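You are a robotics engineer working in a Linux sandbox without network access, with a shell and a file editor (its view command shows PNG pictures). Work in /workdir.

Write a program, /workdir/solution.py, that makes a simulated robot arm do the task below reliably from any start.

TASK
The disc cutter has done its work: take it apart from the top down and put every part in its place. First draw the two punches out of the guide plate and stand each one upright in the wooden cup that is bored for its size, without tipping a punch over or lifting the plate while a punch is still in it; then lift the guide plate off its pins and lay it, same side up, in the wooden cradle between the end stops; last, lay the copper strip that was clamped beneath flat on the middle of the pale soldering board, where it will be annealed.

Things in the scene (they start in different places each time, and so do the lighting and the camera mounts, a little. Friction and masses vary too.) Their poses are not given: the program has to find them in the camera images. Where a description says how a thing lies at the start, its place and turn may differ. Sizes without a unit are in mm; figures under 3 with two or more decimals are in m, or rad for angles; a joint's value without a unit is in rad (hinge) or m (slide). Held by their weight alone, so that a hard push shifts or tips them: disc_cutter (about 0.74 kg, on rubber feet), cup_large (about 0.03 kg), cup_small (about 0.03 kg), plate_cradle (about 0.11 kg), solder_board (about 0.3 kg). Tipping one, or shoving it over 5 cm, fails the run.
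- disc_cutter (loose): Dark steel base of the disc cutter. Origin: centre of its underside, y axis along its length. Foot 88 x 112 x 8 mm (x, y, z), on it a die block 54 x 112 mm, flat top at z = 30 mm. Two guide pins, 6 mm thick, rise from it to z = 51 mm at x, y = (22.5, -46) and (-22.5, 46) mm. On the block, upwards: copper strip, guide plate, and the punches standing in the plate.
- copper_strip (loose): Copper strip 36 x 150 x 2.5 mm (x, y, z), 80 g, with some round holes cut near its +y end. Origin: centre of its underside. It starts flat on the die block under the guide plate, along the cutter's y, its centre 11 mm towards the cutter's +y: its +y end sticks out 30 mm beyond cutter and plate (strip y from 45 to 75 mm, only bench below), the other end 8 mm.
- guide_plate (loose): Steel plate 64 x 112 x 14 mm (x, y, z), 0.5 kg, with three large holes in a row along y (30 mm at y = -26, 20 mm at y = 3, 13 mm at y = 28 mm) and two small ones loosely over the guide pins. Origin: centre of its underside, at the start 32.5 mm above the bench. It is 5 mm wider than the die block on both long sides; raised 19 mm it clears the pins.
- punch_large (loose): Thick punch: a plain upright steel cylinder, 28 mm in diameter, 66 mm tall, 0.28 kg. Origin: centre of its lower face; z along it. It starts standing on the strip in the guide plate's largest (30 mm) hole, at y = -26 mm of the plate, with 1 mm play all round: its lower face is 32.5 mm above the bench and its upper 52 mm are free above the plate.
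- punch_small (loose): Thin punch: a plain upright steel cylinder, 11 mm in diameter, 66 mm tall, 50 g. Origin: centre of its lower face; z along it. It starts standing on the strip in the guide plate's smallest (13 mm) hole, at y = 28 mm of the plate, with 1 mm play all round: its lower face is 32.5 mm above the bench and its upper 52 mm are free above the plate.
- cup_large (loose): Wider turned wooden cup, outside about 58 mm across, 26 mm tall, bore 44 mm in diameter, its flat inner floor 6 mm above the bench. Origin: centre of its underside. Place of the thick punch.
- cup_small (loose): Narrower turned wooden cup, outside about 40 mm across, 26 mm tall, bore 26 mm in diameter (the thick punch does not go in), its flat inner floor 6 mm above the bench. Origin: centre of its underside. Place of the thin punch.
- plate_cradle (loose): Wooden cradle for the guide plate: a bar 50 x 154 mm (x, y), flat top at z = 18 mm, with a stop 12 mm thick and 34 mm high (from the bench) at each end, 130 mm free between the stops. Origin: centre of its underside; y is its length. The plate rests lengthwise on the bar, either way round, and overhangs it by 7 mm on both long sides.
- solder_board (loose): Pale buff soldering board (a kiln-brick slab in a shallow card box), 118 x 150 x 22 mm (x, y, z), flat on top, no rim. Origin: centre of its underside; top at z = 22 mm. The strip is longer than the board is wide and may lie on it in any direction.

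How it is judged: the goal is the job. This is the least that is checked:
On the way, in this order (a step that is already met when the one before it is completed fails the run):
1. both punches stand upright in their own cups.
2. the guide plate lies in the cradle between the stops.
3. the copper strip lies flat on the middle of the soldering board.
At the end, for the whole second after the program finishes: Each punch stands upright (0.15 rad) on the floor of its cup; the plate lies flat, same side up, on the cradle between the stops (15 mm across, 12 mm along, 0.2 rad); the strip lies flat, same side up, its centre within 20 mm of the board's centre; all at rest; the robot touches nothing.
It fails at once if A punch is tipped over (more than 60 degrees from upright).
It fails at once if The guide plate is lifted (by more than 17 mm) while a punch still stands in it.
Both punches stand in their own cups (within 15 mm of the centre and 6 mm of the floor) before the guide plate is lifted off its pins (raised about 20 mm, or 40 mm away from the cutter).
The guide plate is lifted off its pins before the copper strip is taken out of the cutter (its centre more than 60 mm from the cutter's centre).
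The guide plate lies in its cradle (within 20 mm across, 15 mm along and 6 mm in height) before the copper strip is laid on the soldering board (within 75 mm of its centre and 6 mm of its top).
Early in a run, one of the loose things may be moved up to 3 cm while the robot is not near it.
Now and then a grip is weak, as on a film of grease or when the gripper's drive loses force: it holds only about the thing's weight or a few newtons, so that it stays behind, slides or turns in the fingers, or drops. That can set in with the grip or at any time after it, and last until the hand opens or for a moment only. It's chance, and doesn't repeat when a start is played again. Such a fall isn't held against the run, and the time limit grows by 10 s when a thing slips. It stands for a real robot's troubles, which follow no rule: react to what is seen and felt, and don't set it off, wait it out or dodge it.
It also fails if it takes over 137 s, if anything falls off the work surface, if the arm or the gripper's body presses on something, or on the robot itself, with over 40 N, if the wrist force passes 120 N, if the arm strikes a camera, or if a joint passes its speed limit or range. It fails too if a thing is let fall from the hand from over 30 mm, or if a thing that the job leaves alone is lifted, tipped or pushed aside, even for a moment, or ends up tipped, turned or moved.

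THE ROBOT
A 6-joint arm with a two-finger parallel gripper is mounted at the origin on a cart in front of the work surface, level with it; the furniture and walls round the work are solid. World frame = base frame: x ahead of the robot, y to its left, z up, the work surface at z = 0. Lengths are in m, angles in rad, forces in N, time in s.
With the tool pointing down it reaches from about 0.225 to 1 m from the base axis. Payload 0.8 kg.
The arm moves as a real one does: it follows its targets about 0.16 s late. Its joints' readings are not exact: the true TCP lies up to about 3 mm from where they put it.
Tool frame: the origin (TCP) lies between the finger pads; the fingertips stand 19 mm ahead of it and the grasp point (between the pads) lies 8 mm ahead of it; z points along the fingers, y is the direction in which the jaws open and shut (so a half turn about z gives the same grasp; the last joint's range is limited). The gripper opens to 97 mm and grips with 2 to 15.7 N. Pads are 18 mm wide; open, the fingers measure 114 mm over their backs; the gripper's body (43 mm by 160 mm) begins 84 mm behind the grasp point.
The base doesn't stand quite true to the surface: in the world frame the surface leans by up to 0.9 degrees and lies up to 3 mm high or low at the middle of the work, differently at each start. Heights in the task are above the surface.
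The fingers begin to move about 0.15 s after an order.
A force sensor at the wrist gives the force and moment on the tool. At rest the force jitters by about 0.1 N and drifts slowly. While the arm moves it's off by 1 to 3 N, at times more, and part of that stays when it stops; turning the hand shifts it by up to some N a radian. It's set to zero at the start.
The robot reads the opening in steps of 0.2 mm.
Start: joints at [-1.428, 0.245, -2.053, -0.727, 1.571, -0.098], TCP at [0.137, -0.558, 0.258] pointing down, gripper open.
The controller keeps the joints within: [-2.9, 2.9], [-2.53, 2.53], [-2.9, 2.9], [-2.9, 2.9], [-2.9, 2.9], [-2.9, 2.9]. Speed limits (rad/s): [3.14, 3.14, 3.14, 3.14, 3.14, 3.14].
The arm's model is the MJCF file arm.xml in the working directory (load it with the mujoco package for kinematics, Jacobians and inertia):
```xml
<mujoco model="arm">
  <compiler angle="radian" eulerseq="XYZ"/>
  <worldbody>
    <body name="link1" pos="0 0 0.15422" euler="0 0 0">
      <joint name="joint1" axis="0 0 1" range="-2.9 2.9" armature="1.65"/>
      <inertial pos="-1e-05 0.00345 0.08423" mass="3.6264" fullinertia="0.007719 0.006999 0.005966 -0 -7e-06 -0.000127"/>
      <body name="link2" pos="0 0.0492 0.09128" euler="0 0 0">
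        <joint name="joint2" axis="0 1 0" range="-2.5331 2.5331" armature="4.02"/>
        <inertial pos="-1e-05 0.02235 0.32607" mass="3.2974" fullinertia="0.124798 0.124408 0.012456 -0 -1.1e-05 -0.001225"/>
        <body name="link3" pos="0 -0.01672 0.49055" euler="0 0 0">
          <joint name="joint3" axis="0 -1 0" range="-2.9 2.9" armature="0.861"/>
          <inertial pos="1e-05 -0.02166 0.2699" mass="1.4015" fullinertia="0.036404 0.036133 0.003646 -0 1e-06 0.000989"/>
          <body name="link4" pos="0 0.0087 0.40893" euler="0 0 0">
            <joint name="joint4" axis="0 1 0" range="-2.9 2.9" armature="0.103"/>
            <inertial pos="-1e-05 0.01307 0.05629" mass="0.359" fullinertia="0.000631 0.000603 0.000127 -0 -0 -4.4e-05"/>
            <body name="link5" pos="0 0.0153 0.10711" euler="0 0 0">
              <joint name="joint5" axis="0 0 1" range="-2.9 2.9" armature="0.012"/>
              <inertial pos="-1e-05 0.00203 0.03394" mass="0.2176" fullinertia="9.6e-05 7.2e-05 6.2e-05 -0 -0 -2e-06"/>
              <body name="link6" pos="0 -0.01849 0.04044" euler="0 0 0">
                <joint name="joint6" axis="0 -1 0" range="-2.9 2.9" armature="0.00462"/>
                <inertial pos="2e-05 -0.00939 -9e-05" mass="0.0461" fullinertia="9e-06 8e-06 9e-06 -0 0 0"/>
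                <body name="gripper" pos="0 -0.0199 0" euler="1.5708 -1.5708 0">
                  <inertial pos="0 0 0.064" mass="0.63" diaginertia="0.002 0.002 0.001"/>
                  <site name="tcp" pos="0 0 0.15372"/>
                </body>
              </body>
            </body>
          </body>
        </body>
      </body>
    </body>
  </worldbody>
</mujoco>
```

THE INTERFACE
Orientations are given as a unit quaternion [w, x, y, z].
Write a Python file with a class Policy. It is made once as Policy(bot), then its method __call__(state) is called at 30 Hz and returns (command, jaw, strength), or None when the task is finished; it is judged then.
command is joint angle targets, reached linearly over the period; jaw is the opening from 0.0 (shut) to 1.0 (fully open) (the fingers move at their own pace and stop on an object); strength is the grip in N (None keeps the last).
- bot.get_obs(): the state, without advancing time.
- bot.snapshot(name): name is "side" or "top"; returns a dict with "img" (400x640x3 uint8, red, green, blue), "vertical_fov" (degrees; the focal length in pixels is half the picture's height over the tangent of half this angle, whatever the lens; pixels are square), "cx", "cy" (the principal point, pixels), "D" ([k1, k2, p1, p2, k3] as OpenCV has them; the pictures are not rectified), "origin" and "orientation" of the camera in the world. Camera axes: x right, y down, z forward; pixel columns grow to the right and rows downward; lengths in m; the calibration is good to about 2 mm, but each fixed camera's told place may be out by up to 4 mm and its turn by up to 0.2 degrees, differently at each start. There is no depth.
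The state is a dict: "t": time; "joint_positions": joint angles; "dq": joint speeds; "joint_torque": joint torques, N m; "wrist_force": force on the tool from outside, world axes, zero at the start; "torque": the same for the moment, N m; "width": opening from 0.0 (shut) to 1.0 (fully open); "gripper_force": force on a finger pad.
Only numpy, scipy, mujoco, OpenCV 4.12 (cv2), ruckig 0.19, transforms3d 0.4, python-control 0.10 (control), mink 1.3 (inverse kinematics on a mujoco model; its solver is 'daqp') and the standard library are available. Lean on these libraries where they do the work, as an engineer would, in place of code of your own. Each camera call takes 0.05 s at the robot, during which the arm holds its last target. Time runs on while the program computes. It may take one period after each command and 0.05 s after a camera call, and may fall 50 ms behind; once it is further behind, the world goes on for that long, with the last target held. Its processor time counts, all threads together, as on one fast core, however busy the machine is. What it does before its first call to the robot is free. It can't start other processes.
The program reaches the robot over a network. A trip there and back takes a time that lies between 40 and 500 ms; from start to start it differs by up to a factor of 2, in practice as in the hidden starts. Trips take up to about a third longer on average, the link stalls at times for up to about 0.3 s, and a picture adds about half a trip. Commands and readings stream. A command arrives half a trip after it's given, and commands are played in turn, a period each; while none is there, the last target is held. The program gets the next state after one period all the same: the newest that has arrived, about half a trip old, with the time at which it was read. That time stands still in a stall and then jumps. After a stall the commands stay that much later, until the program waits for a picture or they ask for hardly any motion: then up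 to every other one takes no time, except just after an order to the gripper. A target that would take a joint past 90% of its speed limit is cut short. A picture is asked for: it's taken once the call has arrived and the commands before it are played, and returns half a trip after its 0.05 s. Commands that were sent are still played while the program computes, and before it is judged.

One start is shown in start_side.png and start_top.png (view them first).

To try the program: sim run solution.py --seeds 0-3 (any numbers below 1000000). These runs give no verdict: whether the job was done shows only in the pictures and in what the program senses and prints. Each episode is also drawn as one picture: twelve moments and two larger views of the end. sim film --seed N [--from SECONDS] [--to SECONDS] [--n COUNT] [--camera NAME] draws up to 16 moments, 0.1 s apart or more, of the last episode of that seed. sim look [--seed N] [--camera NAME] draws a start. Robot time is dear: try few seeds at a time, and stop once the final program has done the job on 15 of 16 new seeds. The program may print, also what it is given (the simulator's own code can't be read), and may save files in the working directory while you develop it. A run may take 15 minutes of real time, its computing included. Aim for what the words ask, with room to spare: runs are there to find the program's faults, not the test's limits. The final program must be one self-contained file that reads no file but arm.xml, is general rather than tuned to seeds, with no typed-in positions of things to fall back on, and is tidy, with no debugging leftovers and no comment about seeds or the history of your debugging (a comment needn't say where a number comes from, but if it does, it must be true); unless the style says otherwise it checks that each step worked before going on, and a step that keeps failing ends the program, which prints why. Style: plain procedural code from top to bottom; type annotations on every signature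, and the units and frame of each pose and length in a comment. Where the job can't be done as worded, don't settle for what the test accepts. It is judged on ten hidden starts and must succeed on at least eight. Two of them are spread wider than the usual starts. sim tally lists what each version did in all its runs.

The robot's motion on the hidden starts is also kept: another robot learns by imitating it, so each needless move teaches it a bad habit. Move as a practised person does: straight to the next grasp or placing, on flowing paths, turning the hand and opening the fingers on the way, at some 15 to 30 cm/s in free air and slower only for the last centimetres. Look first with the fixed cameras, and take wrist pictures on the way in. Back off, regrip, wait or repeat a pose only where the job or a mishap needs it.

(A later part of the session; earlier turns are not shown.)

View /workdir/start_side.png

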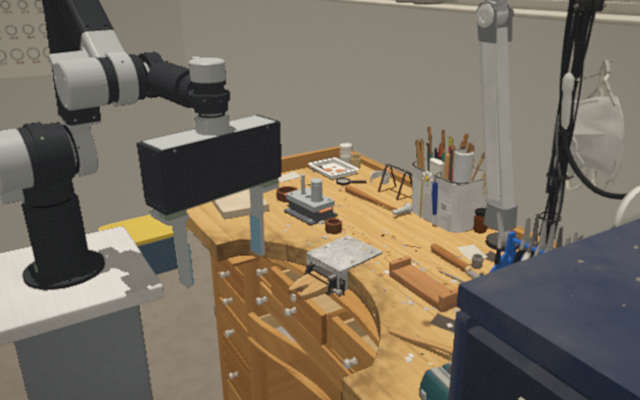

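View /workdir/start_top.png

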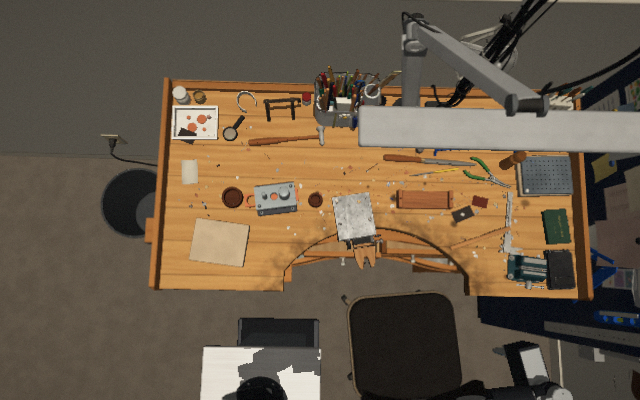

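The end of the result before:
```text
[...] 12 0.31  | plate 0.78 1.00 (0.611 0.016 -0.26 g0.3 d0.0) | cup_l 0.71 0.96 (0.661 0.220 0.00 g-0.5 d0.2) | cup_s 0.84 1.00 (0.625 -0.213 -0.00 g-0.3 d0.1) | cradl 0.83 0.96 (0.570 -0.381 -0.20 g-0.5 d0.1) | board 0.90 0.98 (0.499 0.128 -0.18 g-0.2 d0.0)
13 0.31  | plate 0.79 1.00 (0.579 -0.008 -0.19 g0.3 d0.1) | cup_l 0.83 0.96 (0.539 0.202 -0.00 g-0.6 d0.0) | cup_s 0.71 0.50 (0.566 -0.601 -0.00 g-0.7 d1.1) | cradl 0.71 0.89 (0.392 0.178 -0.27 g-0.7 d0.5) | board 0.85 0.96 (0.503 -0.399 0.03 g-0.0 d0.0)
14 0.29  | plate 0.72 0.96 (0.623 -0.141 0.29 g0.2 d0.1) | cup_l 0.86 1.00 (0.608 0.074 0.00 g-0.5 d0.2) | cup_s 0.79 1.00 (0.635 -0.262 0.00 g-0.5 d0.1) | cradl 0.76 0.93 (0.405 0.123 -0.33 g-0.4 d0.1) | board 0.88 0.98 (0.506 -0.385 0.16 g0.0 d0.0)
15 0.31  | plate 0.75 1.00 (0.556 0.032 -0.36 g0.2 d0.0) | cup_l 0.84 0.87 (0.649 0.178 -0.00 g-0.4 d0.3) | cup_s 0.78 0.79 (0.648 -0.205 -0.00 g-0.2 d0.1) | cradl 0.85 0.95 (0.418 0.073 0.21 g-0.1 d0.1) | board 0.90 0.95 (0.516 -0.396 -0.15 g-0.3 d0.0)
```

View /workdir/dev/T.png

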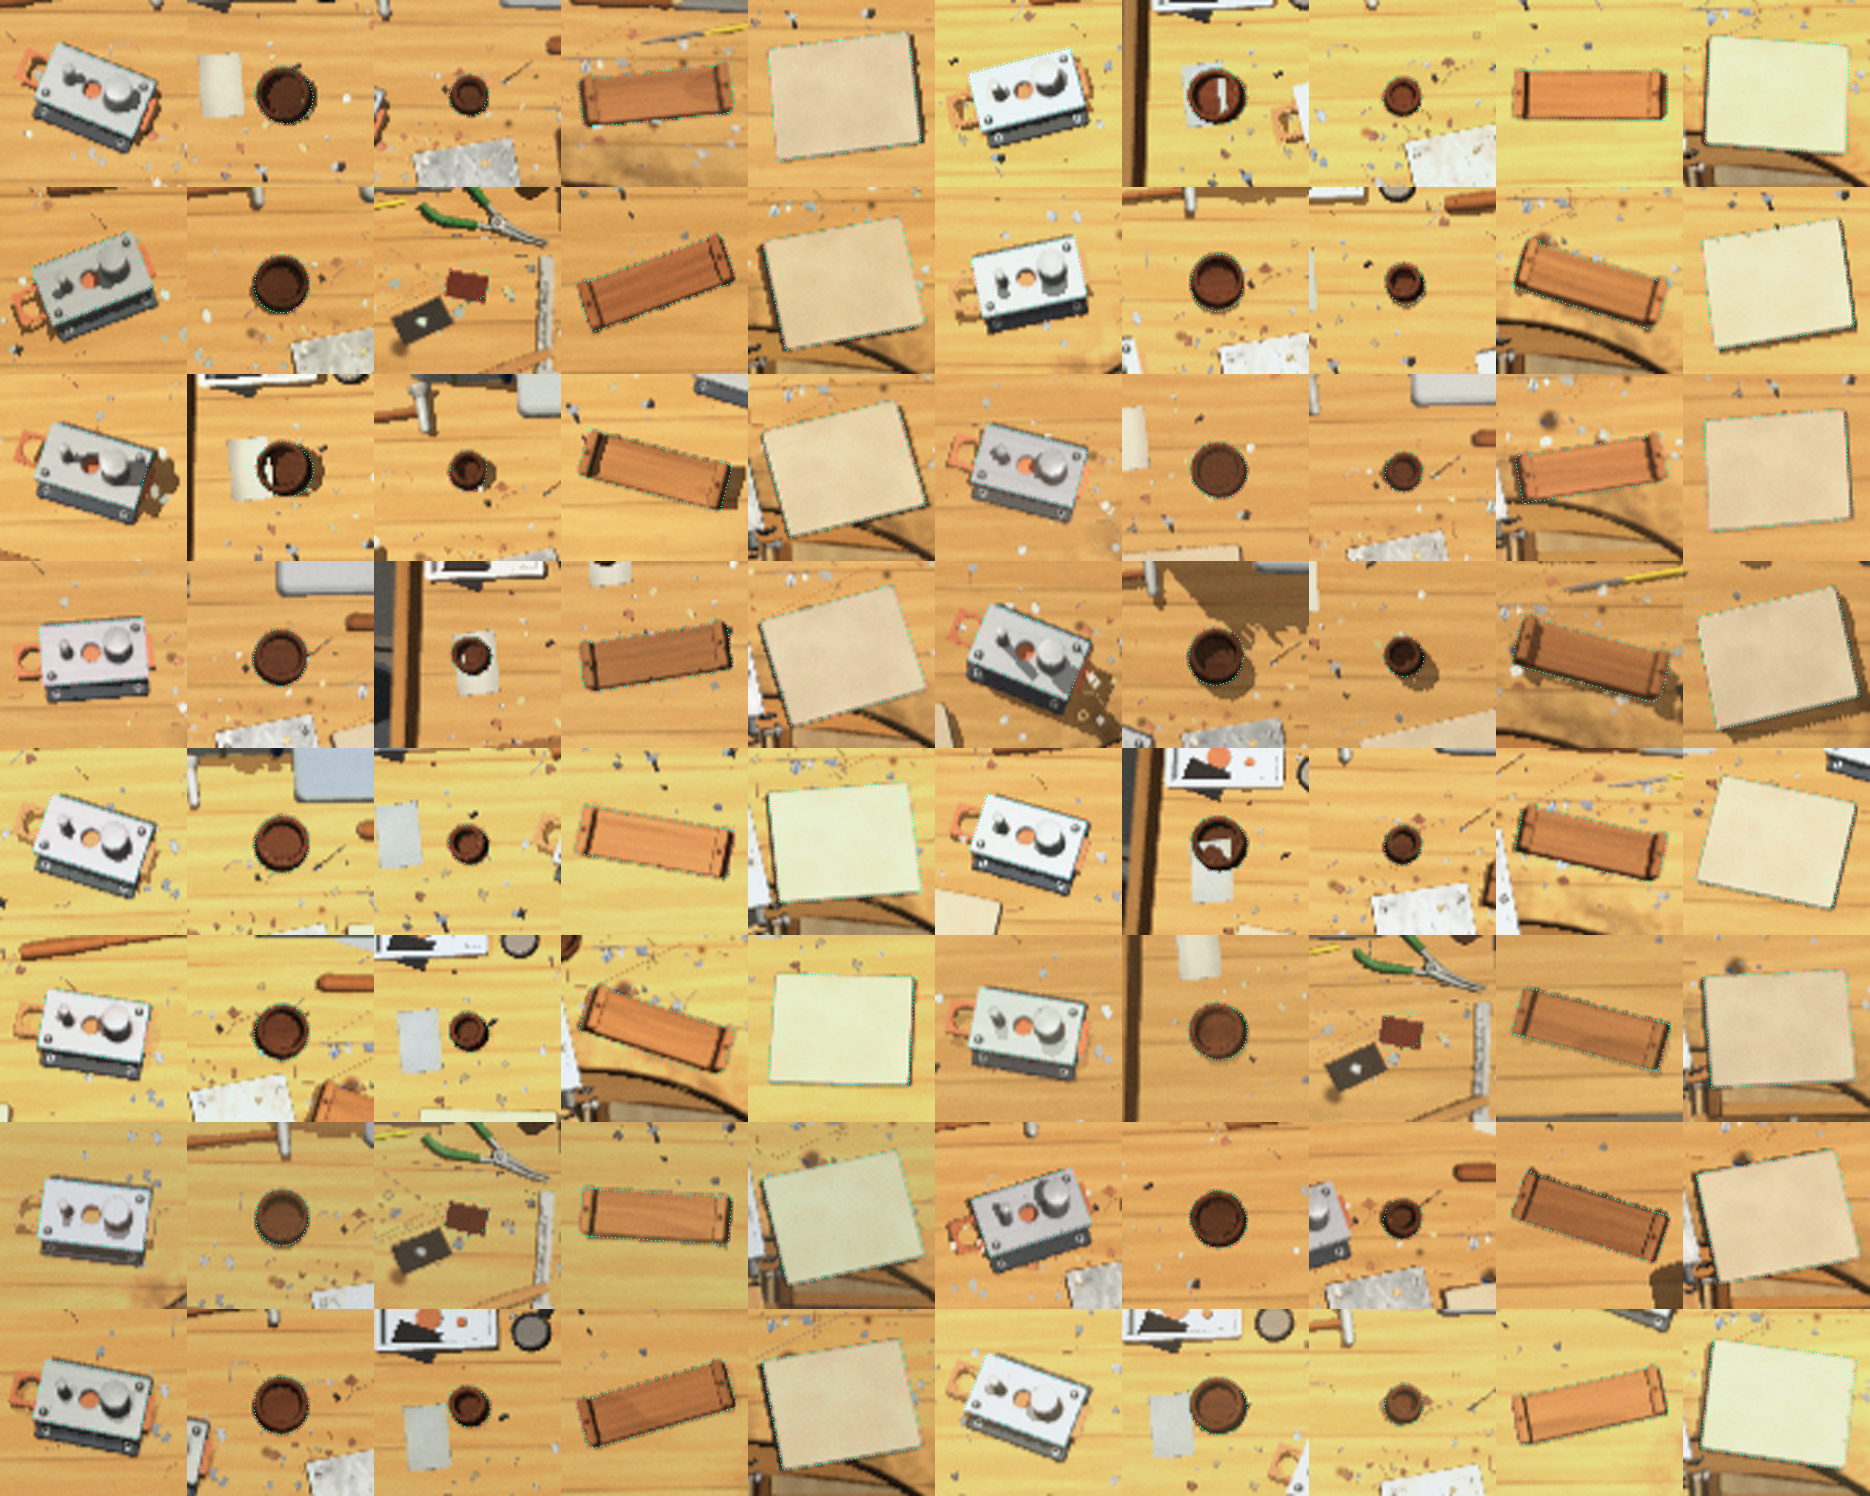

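```bash
cd /workdir/dev; cat > exp1_tail.py <<'E'
import mink, mujoco, ruckig, pickle
DT=1/30
class Rig: pass
def setup(r):
    r.model=mujoco.MjModel.from_xml_path('arm.xml'); r.cfg=mink.Configuration(r.model); r.data=mujoco.MjData(r.model)
    r.task=mink.FrameTask('tcp','site',1.0,.3,lm_damping=0)
def fk(r,q):
    r.data.qpos[:]=q; mujoco.mj_kinematics(r.model,r.data); R=r.data.site_xmat[0].reshape(3,3)
    return np.r_[r.data.site_xpos[0]+R[:,2]*.019,np.arctan2(R[1,0],R[0,0])]
def ik(r,p):
    R=Rotation.from_euler('xz',[np.pi,p[3]]).as_matrix()
    r.task.set_target(mink.SE3.from_rotation_and_translation(mink.SO3.from_matrix(R),p[:3]-R[:,2]*.019))
    for _ in range(2): r.cfg.integrate_inplace(mink.solve_ik(r.cfg,[r.task],1.,'daqp',damping=1e-9,limits=[]),1.)
    return r.cfg.q.copy()
def prof(d,v):
    L=max(np.linalg.norm(d[:3]),abs(d[3])*.17,1e-6)
    i=ruckig.InputParameter(1); i.target_position=[1.]; i.max_velocity=[v/L]; i.max_acceleration=[.8/L]; i.max_jerk=[4/L]
    t=ruckig.Trajectory(1); ruckig.Ruckig(1).calculate(i,t); return t
def go(r,legs,guard=None):
    p0=r.pose.copy(); prev=p0; t0=0; P=[]
    for tgt,v,ov in legs:
        tgt=np.array(tgt,float); tr=prof(tgt-prev,v); t0=max(0,t0-ov); P.append((t0,tr,tgt-prev)); t0+=tr.duration; prev=tgt
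    t=0;F0=None
    while t<t0:
        t+=DT; r.pose=p0+sum(d*tr.at_time(np.clip(t-a,0,tr.duration))[0][0] for a,tr,d in P); yield
        if guard and t>P[-1][0]+.35:
            if F0 is None: F0=r.s['wrist_force'][2]
            if r.s['wrist_force'][2]-F0>guard: print('contact',r.s['t'],fk(r,r.s['joint_positions']),r.pose); r.hit=fk(r,r.s['joint_positions']); return
    r.hit=None
def wait(r,T):
    for _ in range(round(T/DT)): yield
def snap(r,tag):
    yield from wait(r,.3)
    r.pics[tag]=dict(top=r.bot.snapshot('top'),side=r.bot.snapshot('side'),obs=r.bot.get_obs(),pose=r.pose.copy())
def script(r):
    s=r.bot.snapshot('top'); r.pics['start']=dict(top=s,obs=r.bot.get_obs()); v=make_view(s)
    O={n:refine(v,n,search(v,n)[1])[0][:3] for n in SHAPES}; r.O=O; print(O,r.pose)
    c=O['plate']; near=lambda a,ref: a+np.pi*round((ref-a)/np.pi)
    yaw=near(c[2],r.pose[3]+1.4)
    for n,y,d,F in(('large',-.026,.028,15),('small',.028,.011,8)):
        p=place(c,np.array([0,y,0]))[:2]; cup=O['cup_'+n][:2]; r.jaw=(d+.024)/.097
        yield from go(r,([([*r.pose[:2],.13,r.pose[3]],.2,0)] if n=='small' else [])+[([*p,.125,yaw],.28,.25)]); yield from snap(r,'hover_'+n)
        yield from go(r,[([*p,.0685,yaw],.1,0)]); yield from snap(r,'at_'+n); r.jaw=0; r.F=F
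        yield from wait(r,1.3); yield from snap(r,'grip_'+n)
        yield from go(r,[([*p,.15,yaw],.12,0),([*cup,.15,yaw],.25,.25),([*cup,.075,yaw],.2,.3)]); yield from snap(r,'over_'+n)
        yield from go(r,[([*cup,.055,yaw],.1,0),([*cup,.03,yaw],.012,.15)],guard=2)
        yield from wait(r,.6)
        if r.hit is not None: yield from go(r,[([*cup,r.hit[2],yaw],.05,0)])
        r.jaw=(d+.024)/.097; yield from wait(r,.6); yield from snap(r,'put_'+n)
    yaw=near(c[2]+np.pi/2,yaw-1.5); cr=O['cradle']; y2=near(cr[2]+np.pi/2,yaw); r.F=15.7
    yield from go(r,[([*r.pose[:2],.10,r.pose[3]],.2,0)]); r.jaw=.92
    yield from go(r,[([*c[:2],.10,yaw],.25,0),([*c[:2],.029,yaw],.12,.2)]); yield from snap(r,'at_plate'); r.jaw=0
    yield from wait(r,1.2)
    yield from go(r,[([*c[:2],.09,yaw],.06,0),([*cr[:2],.09,y2],.2,.2),([*cr[:2],.028,y2],.1,.2),([*cr[:2],.004,y2],.012,.15)],guard=3)
    yield from wait(r,.6)
    if r.hit is not None: yield from go(r,[([*cr[:2],r.hit[2],y2],.05,0)])
    r.jaw=.92; yield from wait(r,.6); yield from snap(r,'put_plate')
    yield from go(r,[([*r.pose[:2],.09,r.pose[3]],.2,0)]); r.jaw=.047/.097
    p=place(c,np.array([0,.011,0]))[:2]
    yield from go(r,[([*p,.09,yaw],.25,0),([*p,.042,yaw],.12,.2),([*p,.018,yaw],.008,.15)],guard=2)
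    yield from wait(r,.6)
    if r.hit is not None: yield from go(r,[([*p,r.hit[2]+.0004,yaw],.05,0)])
    yield from snap(r,'at_strip'); r.jaw=0; yield from wait(r,1.2)
    b=O['board']; y3=near(b[2]+np.pi/2,yaw)
    yield from go(r,[([*p,.09,yaw],.08,0),([*b[:2],.09,y3],.2,.2),([*b[:2],.034,y3],.1,.2),([*b[:2],.008,y3],.01,.15)],guard=2)
    yield from wait(r,.6)
    if r.hit is not None: yield from go(r,[([*b[:2],r.hit[2],y3],.05,0)])
    r.jaw=.6; yield from wait(r,.6)
    yield from go(r,[([*r.pose[:2],.09,r.pose[3]],.2,0)]); yield from snap(r,'end')
class Policy:
    def __init__(self,bot):
        r=self.r=Rig(); setup(r); r.bot=bot; r.s=bot.get_obs(); r.cfg.update(r.s['joint_positions']); r.pose=fk(r,r.s['joint_positions']); r.jaw=1.;r.F=15;r.pics={};r.log=[]
        self.g=script(r)
    def __call__(self,s):
        r=self.r; r.s=s
        try: next(self.g)
        except StopIteration:
            pickle.dump(dict(pics=r.pics,log=r.log,O=r.O),open('/workdir/data/e%d.pkl'%(r.pics['start']['top']['origin'][0]*1e7),'wb')); return None
        r.log.append((s,r.pose.copy(),r.jaw,fk(r,s['joint_positions'])))
        return ik(r,r.pose),r.jaw,r.F
E
(sed '/^if __name__/,$d' vis.py | sed '/__future__/d'; cat exp1_tail.py) > exp1.py; cd ..; sim run dev/exp1.py --seeds 0; ls data pics
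```

```text
seed 0: ran (59.73 s, 0.33 s of it while the program computed)
  peaks (forces smoothed over 0.04 s; joint_speed as a share of its limit): {'wrist_N': 45.23, 'joint_speed': 0.54}
  printed:
    {'plate': array([ 0.61976459, -0.08512456, -0.38730047]), 'cup_large': array([ 0.6232727 ,  0.15680882, -0.00137907]), 'cup_small': array([ 6.33144677e-01, -2.42012590e-01,  2.88079235e-04]), 'cradle': array([ 0.57876094, -0.41447073,  0.10138025]), 'board': array([0.45606191, 0.11825902, 0.13009692])} [ 0.13704088 -0.55790093  0.23775012 -1.32998944]
    contact 13.7833 [ 0.62304459  0.15700678  0.04382029 -0.38706429] [ 0.6232727   0.15680882  0.03957187 -0.38730047]
    contact 27.3583 [ 0.63317335 -0.24246418  0.05954497 -0.38764654] [ 0.63314468 -0.24201259  0.05037187 -0.38730047]
    contact 40.725 [ 0.57848916 -0.41435535  0.01119901 -1.46944718] [ 0.57876094 -0.41447073  0.00654472 -1.46941607]
    contact 47.8167 [ 0.62408282 -0.07499987  0.03370182 -1.95804484] [ 0.62391918 -0.0749393   0.0304564  -1.95809679]
    contact 55.0667 [ 0.45619381  0.11812846  0.0267108  -1.44090628] [ 0.45606191  0.11825902  0.02287462 -1.4406994 ]
seed 0 drawn, picture: /workdir/pics/film_19_0.png
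1 run
data:
e3189772.pkl
s0.pkl
s1.pkl
s10.pkl
s11.pkl
s12.pkl
s13.pkl
s14.pkl
s15.pkl
s2.pkl
s3.pkl
s4.pkl
s5.pkl
s6.pkl
s7.pkl
s8.pkl
s9.pkl

pics:
film_19_0.png
look_1.png
look_2.png
look_3.png
look_4.png
```

View /workdir/pics/film_19_0.png

```bash
cd /workdir/dev; cat > plot.py <<'E'
import pickle,sys,numpy as np,matplotlib; matplotlib.use('Agg'); import matplotlib.pyplot as P
d=pickle.load(open(sys.argv[1],'rb')); L=d['log']
t=np.array([l[0]['t'] for l in L]); g=lambda k:np.array([l[0][k] for l in L]); c=np.array([l[1][:4] for l in L]); m=np.array([l[3][:4] for l in L])
a0,a1=(float(sys.argv[2]),float(sys.argv[3])) if len(sys.argv)>2 else (0,999); k=(t>a0)&(t<a1)
f,a=P.subplots(6,1,figsize=(19,14),sharex=True)
a[0].plot(t[k],c[k,2]*1e3,t[k],m[k,2]*1e3);a[0].set_ylim(0,170); a[1].plot(t[k],g('wrist_force')[k]);a[1].set_ylim(-10,15);a[1].legend('xyz')
a[2].plot(t[k],g('torque')[k]); a[3].plot(t[k],g('width')[k]*97,t[k],[l[2]*97 for l,b in zip(L,k) if b],t[k],g('gripper_force')[k]); a[4].plot(t[k],(m-c)[k,:3]*1e3);a[4].set_ylim(-4,4)
a[5].plot(t[k][1:],np.linalg.norm(np.diff(m[k,:3],axis=0),axis=1)/np.maximum(np.diff(t[k]),.02),t[k],m[k,3]/10)
for x in a:x.grid()
P.tight_layout();P.savefig('/workdir/dev/P.png',dpi=100)
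E
python plot.py ../data/e3189772.pkl; python - <<'E'
import pickle,cv2,numpy as np
d=pickle.load(open('../data/e3189772.pkl','rb'))['pics']
T=[]
for k,v in d.items():
    if k=='start' or k.startswith('grip'):continue
    a=np.hstack([v['top']['img'][90:330,140:480],v['side']['img'][70:310,180:480]]).copy(); cv2.putText(a,k,(5,20),0,.6,(0,255,255),2);T.append(a)
cv2.imwrite('T.png',np.vstack([np.hstack(T[i*3:i*3+3]) for i in range(4)])[...,::-1])
E
```

View /workdir/dev/P.png

View /workdir/dev/T.png

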